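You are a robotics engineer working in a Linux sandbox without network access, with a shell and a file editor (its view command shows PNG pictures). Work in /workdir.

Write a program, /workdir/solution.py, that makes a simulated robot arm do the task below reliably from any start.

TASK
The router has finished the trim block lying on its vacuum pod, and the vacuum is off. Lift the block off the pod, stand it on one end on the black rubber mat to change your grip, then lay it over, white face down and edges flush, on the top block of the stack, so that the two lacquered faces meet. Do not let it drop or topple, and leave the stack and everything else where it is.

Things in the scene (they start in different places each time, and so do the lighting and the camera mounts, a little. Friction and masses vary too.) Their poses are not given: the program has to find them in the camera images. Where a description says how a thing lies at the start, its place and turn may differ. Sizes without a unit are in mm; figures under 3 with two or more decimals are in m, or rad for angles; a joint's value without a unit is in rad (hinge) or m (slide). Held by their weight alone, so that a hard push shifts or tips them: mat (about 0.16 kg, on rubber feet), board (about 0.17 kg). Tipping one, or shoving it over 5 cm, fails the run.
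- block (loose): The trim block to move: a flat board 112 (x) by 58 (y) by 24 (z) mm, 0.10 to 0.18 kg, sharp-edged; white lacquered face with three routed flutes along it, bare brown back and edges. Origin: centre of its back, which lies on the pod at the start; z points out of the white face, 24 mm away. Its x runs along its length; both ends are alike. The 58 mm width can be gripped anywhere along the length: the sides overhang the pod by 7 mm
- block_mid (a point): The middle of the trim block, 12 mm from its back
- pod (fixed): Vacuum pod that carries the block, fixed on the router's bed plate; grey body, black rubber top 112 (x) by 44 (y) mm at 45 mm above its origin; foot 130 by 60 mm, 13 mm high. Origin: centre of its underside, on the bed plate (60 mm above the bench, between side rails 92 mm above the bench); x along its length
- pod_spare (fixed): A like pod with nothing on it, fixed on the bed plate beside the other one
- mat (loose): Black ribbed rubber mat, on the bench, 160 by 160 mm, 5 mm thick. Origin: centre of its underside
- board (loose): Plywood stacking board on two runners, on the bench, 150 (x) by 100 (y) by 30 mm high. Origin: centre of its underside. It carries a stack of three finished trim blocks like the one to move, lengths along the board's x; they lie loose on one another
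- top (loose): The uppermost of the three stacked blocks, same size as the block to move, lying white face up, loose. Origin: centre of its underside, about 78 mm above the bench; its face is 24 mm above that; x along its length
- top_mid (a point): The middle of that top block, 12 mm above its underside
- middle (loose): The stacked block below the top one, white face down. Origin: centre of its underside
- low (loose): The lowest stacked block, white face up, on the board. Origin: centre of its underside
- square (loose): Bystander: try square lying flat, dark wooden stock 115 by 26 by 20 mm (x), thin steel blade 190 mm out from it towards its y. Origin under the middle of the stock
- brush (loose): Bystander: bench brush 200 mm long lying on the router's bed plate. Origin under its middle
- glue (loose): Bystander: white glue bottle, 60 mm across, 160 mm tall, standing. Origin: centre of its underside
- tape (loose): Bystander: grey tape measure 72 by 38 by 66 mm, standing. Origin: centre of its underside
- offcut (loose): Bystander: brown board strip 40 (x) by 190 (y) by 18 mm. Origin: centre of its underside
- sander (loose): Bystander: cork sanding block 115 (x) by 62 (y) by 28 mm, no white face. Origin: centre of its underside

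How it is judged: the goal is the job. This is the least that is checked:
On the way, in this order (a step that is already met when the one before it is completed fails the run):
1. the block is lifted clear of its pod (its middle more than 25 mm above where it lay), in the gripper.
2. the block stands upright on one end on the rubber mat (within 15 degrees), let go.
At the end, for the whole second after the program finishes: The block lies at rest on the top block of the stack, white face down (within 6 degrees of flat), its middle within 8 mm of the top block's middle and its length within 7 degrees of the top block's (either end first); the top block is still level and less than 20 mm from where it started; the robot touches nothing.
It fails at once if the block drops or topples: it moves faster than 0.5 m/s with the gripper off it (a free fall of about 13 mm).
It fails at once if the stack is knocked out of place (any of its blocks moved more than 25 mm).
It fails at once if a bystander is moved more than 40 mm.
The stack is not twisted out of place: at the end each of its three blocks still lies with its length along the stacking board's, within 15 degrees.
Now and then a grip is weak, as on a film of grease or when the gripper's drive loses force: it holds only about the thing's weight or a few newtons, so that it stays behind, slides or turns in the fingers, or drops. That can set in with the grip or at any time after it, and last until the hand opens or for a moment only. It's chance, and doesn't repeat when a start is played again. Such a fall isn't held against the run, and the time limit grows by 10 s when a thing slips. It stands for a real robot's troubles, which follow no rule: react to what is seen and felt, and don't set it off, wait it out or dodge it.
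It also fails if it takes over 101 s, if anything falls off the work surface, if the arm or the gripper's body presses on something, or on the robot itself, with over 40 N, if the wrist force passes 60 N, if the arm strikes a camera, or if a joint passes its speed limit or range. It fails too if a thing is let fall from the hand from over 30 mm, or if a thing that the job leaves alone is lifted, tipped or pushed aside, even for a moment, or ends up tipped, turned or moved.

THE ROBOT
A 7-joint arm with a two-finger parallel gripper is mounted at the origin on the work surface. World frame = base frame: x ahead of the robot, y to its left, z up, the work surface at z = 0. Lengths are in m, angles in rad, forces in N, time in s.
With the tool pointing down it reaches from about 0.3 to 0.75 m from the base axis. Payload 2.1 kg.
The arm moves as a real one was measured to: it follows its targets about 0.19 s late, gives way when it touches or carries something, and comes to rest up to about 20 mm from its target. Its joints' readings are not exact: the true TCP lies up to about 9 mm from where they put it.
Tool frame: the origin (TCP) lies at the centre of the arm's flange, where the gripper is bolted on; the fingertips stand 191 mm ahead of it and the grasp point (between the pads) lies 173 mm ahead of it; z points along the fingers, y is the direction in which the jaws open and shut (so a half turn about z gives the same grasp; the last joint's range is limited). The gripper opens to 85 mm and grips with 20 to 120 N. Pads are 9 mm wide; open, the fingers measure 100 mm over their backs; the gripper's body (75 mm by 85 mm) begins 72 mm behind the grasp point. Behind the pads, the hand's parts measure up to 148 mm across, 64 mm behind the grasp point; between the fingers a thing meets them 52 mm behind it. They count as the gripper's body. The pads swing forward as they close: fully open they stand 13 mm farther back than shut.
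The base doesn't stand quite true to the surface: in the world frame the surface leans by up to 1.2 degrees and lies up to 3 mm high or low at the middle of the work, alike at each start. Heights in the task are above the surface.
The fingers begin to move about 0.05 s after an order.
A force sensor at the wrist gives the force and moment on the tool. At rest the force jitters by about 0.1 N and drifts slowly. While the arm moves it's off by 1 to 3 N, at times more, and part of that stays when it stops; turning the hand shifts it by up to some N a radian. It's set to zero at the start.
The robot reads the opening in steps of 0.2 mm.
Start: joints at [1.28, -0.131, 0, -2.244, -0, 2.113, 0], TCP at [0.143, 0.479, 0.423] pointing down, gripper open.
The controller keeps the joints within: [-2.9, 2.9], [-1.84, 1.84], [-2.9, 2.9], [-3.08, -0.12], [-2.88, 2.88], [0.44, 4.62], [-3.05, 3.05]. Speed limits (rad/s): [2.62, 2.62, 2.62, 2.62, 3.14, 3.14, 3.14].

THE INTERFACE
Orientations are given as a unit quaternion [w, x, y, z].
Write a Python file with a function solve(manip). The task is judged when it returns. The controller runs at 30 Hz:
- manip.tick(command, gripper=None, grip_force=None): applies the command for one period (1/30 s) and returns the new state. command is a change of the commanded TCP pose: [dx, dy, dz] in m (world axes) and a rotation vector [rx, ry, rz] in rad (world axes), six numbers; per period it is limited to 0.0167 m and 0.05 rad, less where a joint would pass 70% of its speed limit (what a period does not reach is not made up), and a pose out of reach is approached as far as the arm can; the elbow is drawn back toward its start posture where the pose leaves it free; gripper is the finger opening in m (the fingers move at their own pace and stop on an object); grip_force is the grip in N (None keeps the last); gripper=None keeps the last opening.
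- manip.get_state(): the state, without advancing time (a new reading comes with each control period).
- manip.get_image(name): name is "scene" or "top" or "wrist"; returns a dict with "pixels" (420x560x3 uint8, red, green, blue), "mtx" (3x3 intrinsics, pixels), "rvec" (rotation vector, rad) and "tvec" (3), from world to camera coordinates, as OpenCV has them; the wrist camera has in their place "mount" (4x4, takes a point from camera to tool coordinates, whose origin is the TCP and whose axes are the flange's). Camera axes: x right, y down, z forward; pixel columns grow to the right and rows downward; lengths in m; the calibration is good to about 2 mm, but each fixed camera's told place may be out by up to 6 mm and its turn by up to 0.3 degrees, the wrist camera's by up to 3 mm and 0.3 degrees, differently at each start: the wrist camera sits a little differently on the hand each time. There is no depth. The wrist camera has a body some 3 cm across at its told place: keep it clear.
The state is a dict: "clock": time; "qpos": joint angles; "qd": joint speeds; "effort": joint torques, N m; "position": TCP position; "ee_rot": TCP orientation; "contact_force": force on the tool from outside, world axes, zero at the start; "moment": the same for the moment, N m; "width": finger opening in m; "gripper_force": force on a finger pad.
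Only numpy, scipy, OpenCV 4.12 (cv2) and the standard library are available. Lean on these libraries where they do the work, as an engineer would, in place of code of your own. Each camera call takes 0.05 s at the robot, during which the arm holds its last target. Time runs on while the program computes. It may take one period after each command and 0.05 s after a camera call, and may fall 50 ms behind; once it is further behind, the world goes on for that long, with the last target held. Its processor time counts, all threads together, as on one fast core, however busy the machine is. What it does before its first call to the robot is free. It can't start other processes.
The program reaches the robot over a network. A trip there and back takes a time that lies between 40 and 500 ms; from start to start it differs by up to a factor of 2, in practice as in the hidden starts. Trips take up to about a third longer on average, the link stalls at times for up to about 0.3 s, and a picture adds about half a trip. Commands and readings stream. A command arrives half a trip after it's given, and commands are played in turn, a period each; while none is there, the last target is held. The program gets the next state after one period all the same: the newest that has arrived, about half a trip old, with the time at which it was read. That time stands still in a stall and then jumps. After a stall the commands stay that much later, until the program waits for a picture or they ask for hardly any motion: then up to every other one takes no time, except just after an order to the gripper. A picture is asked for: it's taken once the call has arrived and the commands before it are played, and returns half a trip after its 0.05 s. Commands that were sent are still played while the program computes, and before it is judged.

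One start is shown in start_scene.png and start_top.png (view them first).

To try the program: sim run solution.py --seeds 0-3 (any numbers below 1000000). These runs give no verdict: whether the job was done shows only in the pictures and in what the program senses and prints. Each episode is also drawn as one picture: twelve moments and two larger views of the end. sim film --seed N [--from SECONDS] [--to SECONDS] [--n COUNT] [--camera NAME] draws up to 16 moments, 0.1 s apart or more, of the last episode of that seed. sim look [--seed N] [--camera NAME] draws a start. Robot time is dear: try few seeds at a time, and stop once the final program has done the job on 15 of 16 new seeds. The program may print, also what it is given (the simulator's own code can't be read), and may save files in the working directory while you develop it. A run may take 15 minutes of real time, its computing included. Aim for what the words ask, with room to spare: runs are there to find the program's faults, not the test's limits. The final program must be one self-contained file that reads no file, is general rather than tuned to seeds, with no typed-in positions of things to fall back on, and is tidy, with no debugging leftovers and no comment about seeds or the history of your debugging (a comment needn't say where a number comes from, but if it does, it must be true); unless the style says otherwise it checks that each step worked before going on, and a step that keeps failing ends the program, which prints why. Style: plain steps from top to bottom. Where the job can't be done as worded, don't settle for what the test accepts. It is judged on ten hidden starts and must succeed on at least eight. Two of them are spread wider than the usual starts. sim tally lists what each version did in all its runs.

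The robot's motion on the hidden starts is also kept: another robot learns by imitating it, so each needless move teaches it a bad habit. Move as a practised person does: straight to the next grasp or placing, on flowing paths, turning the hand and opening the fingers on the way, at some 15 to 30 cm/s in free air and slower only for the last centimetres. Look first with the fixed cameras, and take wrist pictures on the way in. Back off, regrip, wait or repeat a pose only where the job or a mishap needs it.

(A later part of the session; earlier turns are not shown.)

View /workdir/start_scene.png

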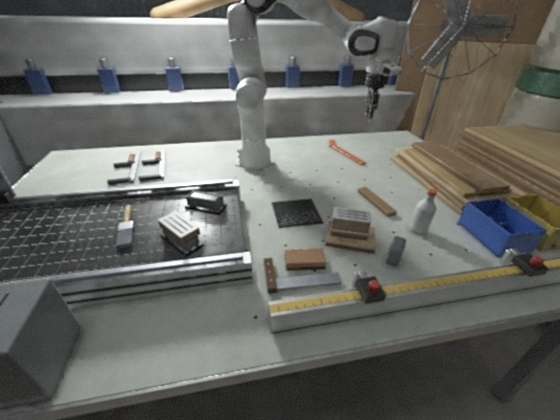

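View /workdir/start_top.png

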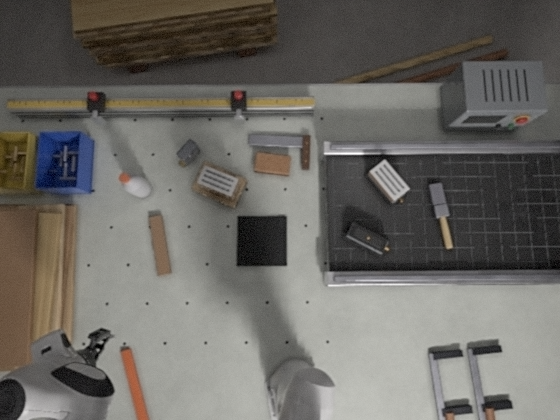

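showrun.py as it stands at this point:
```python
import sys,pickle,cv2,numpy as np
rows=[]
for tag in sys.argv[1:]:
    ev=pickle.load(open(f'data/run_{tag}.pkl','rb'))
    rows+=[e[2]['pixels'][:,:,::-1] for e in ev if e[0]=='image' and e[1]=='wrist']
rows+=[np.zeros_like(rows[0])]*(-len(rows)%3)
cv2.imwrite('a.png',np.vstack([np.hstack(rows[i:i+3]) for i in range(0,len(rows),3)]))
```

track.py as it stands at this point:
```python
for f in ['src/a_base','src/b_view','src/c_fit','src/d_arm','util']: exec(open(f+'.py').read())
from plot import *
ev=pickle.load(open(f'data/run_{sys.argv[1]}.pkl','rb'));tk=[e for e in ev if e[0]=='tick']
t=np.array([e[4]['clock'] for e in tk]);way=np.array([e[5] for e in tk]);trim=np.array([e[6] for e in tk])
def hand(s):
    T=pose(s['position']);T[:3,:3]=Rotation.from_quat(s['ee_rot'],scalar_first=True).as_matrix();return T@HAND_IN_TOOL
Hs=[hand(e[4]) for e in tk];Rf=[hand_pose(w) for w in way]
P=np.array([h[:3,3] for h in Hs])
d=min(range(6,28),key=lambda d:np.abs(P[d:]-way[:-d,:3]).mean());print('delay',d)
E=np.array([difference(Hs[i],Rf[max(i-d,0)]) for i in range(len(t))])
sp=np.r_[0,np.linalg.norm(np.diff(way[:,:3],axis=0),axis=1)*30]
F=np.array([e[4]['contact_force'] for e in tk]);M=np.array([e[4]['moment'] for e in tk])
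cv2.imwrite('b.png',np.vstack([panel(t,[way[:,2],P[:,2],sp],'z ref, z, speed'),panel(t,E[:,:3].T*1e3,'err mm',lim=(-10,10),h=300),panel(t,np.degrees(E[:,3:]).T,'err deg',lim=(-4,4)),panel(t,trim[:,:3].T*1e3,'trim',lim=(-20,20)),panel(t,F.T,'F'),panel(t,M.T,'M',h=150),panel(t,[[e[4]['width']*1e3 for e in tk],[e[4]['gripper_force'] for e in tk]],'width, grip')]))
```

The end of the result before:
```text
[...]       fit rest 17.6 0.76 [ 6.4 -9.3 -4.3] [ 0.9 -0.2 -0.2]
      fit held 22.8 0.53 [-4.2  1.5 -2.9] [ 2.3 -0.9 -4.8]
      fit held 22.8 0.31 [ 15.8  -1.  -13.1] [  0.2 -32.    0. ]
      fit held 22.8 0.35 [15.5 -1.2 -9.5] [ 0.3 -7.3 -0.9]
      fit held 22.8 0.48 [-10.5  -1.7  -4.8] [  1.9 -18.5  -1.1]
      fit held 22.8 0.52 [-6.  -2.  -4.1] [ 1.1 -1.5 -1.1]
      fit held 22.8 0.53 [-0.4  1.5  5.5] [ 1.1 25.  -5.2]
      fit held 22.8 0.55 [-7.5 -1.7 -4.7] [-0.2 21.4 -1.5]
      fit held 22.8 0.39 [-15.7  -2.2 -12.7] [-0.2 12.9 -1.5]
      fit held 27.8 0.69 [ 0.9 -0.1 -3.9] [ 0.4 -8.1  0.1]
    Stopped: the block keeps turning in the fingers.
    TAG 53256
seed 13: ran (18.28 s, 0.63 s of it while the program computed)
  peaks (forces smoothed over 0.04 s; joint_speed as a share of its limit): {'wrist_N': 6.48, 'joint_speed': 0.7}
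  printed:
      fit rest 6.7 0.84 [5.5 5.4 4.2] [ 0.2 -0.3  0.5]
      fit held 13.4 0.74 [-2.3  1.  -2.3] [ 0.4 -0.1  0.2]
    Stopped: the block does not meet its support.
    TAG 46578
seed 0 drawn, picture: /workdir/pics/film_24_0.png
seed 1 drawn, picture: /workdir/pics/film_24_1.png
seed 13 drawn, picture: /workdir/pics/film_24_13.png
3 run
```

```bash
cd /workdir; cat > showfit.py <<'E'
for f in ['all','util']: exec(open(f+'.py').read())
ims=[]
for tag in sys.argv[1:]:
    ev=pickle.load(open(f'data/run_{tag}.pkl','rb'));cur=None
    def flush():
        if cur:
            ims.append(draw(cur[0],[max(f,key=lambda a:a[1])[0] for f in cur[1].values()],z=2,size=(250,370),c=(235,185)))
    for i,e in enumerate(ev):
        if e[0]=='image' and e[1]=='wrist':
            flush();s=ev[i+1][1];T=pose(s['position']);T[:3,:3]=Rotation.from_quat(s['ee_rot'],scalar_first=True).as_matrix();cur=(View(e[2],T),{})
        if e[0]=='fit': cur[1].setdefault(e[5] is None,[]).append((e[2],e[3]))
    flush()
sheet(ims,4 if len(ims)<=8 else 5)
E
python3 showfit.py 53256 46578; sed -i "s#\['src/a_base','src/b_view','src/c_fit','src/d_arm','util'\]#['all','util']#" track.py; python3 track.py 46578
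```

View /workdir/a.png

View /workdir/b.png

```text
delay 13
```

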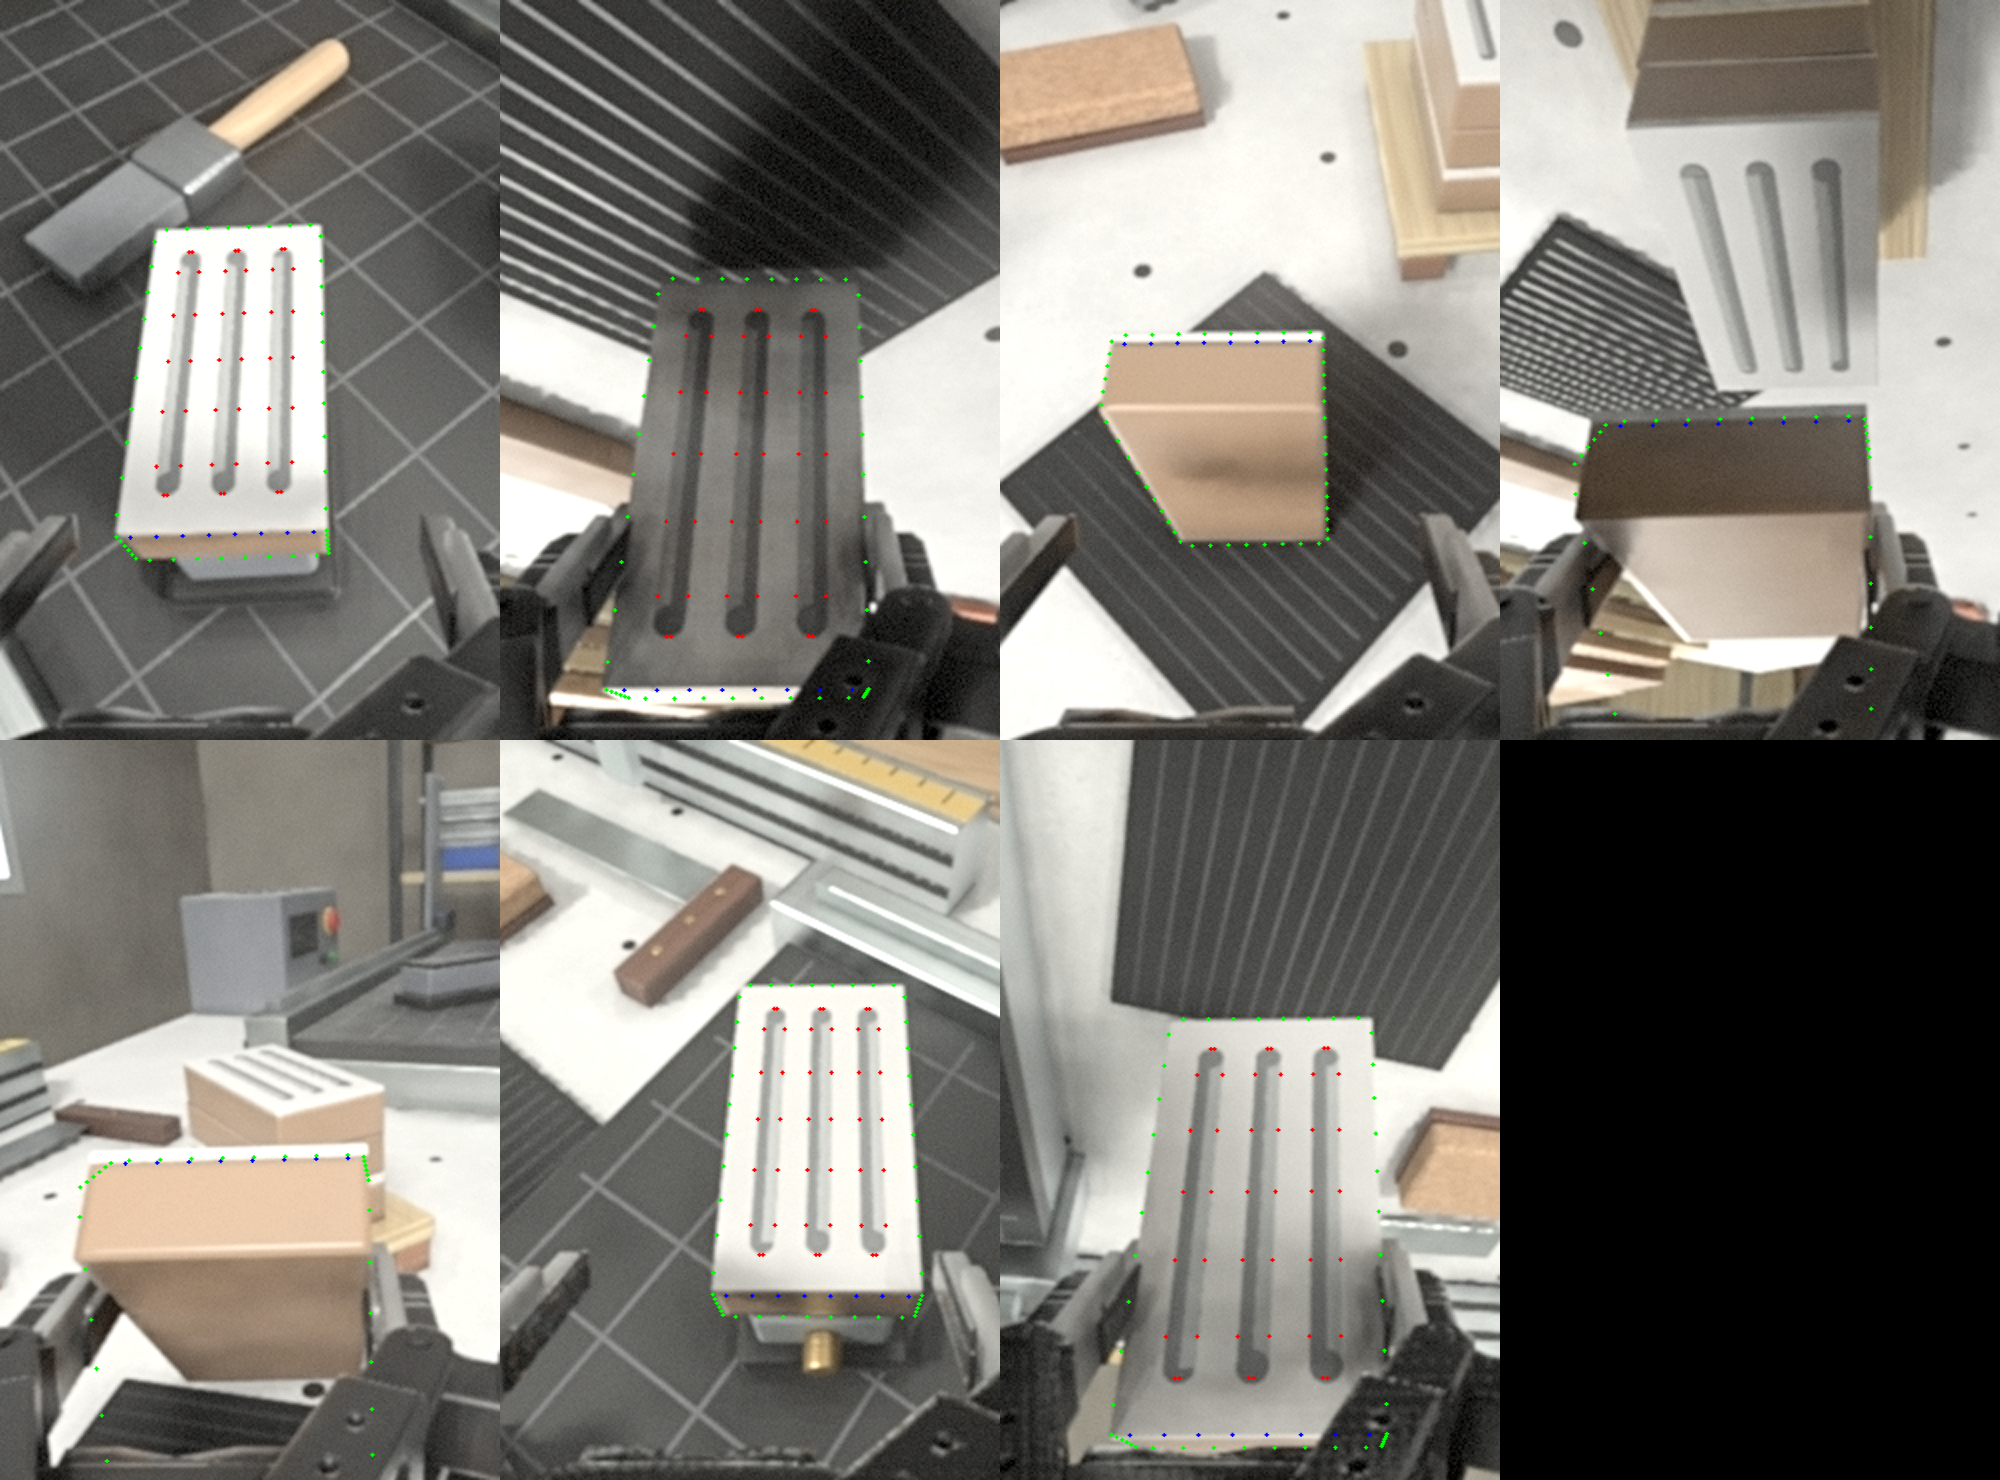

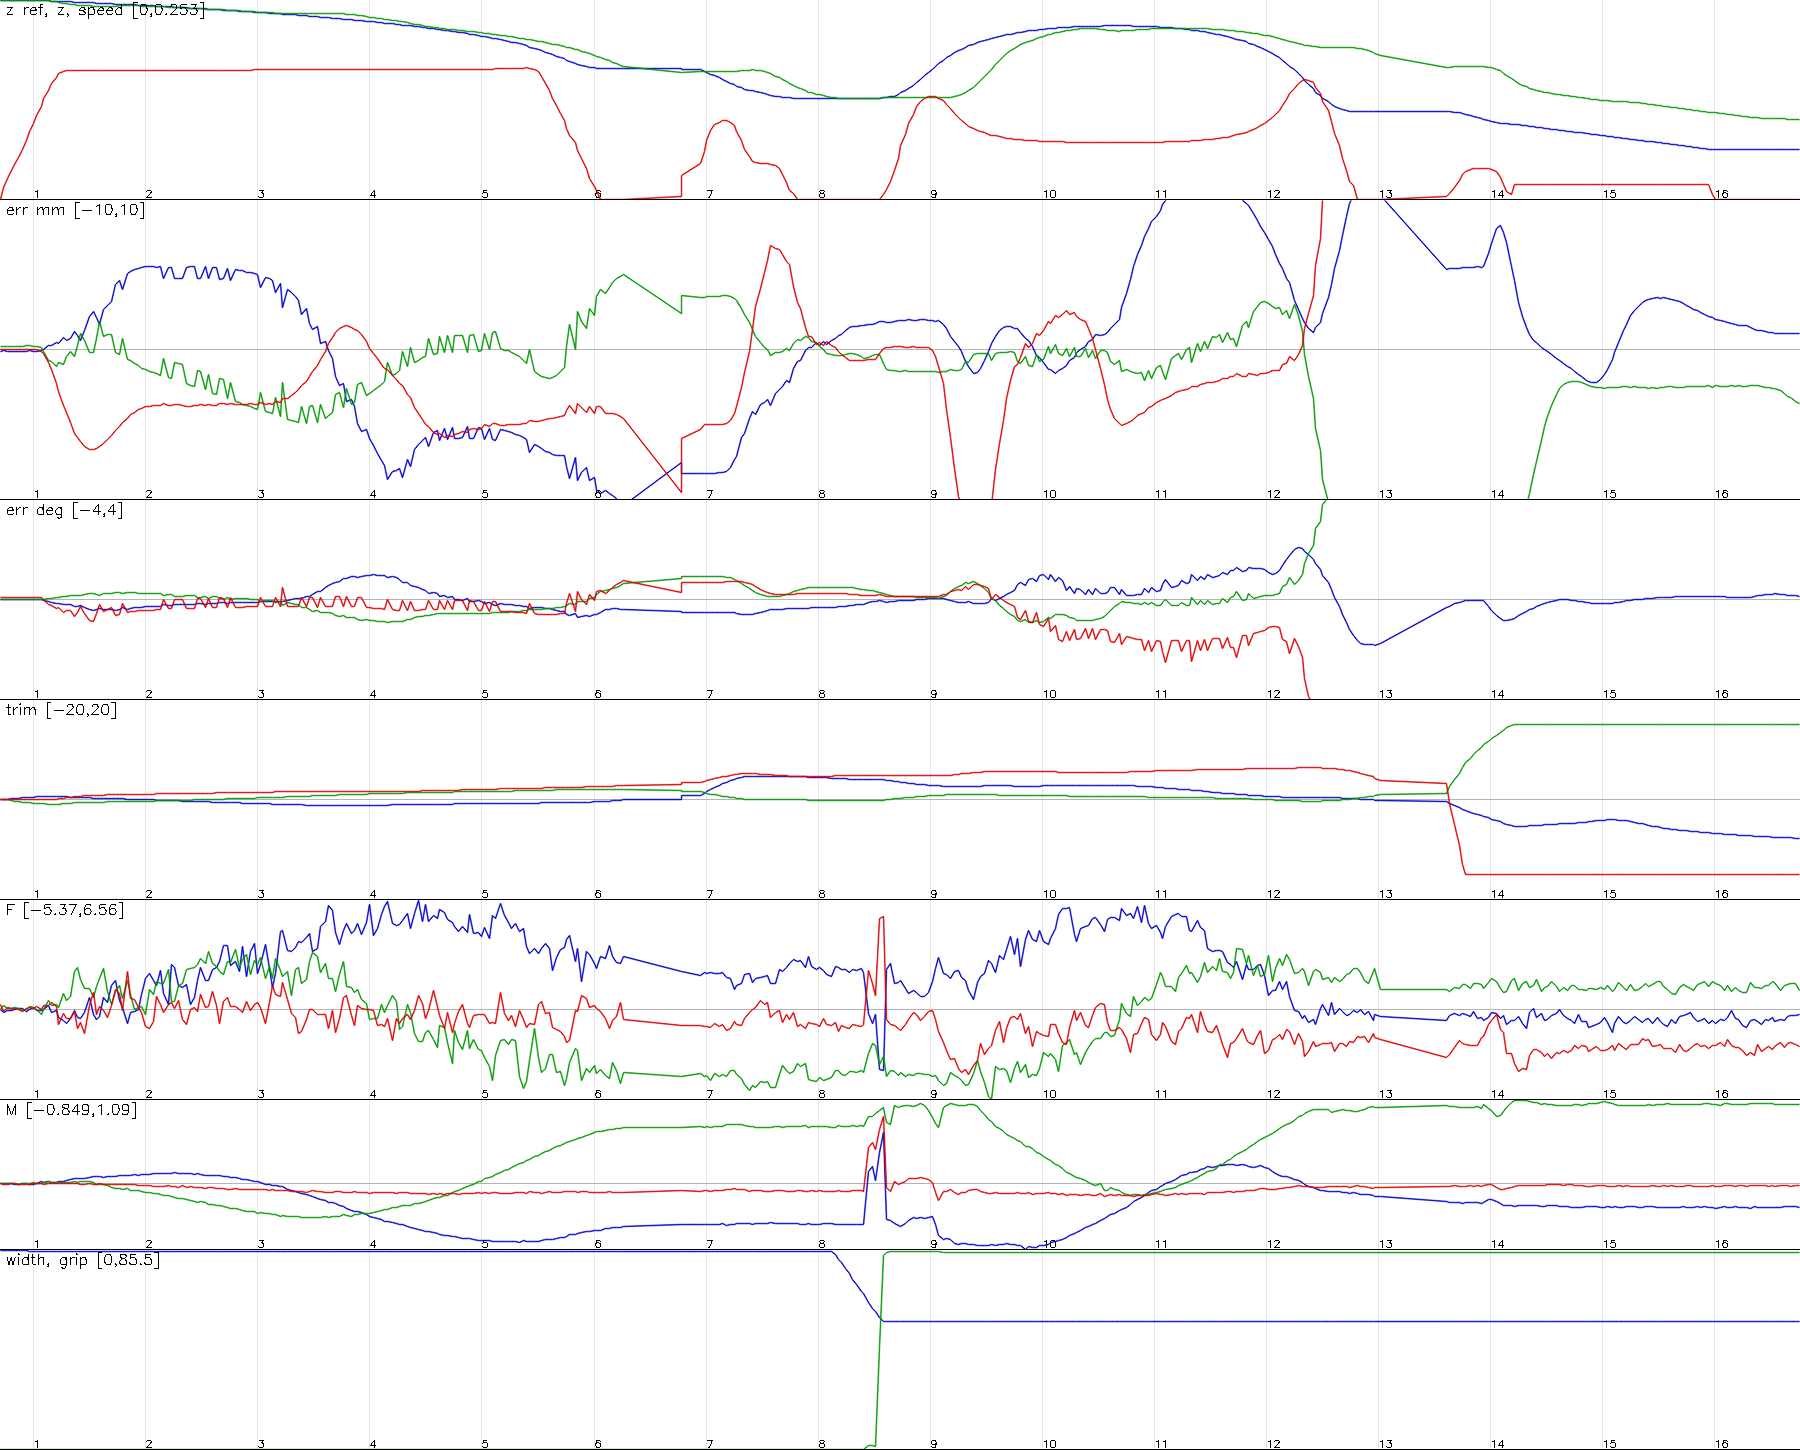

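```bash
cd /workdir; cat > t6.py <<'E'
for f in ['all','util']: exec(open(f+'.py').read())
ims=[]
for tag in (31281,53256,42271,46578):
    top,V=wrist_views(tag)
    for v,h in V[:5]:
        b=v.light_and_brown[30:370,110:360,1]
        ims.append(np.vstack([v.rgb[30:370,110:360,::-1].astype(np.uint8),cv2.applyColorMap(np.clip((b+.05)/.35*255,0,255).astype(np.uint8),cv2.COLORMAP_TURBO)]))
sheet(ims,9)
ev=pickle.load(open('data/run_46578.pkl','rb'))
for e in [e for e in ev if e[0]=='tick'][270:360:6]: print(round(e[4]['clock'],1),e[4]['qpos'],e[4]['qd'])
E
python3 t6.py
```

View /workdir/a.png

```text
10.2 [-0.338  0.211  0.016 -1.958  0.477  2.093  1.23 ] [ 0.151 -0.001  0.127  0.186 -0.706 -0.178 -0.174]
10.4 [-0.306  0.211  0.038 -1.931  0.353  2.066  1.186] [ 0.172  0.001  0.114  0.093 -0.609 -0.087 -0.258]
10.6 [-0.268  0.209  0.059 -1.926  0.235  2.062  1.131] [ 0.198 -0.02   0.099 -0.    -0.59  -0.    -0.266]
10.8 [-0.226  0.197  0.078 -1.936  0.119  2.079  1.069] [ 0.194 -0.117  0.096 -0.135 -0.503  0.181 -0.341]
11.0 [-0.187  0.163  0.096 -1.982  0.025  2.131  0.994] [ 0.18  -0.209  0.086 -0.313 -0.441  0.34  -0.39 ]
11.2 [-0.153  0.116  0.111 -2.057 -0.057  2.214  0.911] [ 0.157 -0.262  0.068 -0.437 -0.384  0.487 -0.426]
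11.4 [-0.125  0.063  0.121 -2.149 -0.125  2.32   0.825] [ 0.133 -0.287  0.042 -0.519 -0.325  0.622 -0.465]
11.6 [-0.1    0.005  0.126 -2.259 -0.182  2.458  0.725] [ 0.108 -0.284  0.006 -0.571 -0.246  0.752 -0.531]
11.8 [-0.083 -0.05   0.126 -2.38  -0.221  2.627  0.602] [ 0.06  -0.238  0.001 -0.586 -0.109  0.871 -0.654]
12.0 [-0.064 -0.089  0.115 -2.496 -0.226  2.811  0.451] [ 0.179 -0.144 -0.178 -0.566 -0.     0.972 -0.854]
12.2 [ 0.027 -0.105  0.034 -2.597 -0.106  2.993  0.207] [ 0.977 -0.024 -0.811 -0.508  1.374  0.962 -1.904]
12.4 [ 0.345 -0.105 -0.234 -2.67   0.21   3.141 -0.193] [ 1.722 -0.001 -1.502 -0.139  1.225  0.391 -1.467]
12.6 [ 0.686 -0.107 -0.544 -2.677  0.383  3.196 -0.408] [ 1.808 -0.043 -1.703 -0.001  0.565  0.246 -0.803]
12.8 [ 1.048 -0.126 -0.899 -2.68   0.426  3.247 -0.509] [ 1.794 -0.147 -1.81  -0.039  0.005  0.282 -0.271]
13.0 [ 1.411 -0.159 -1.27  -2.687  0.408  3.306 -0.541] [ 1.503 -0.153 -1.572 -0.017 -0.232  0.227  0.   ]
```

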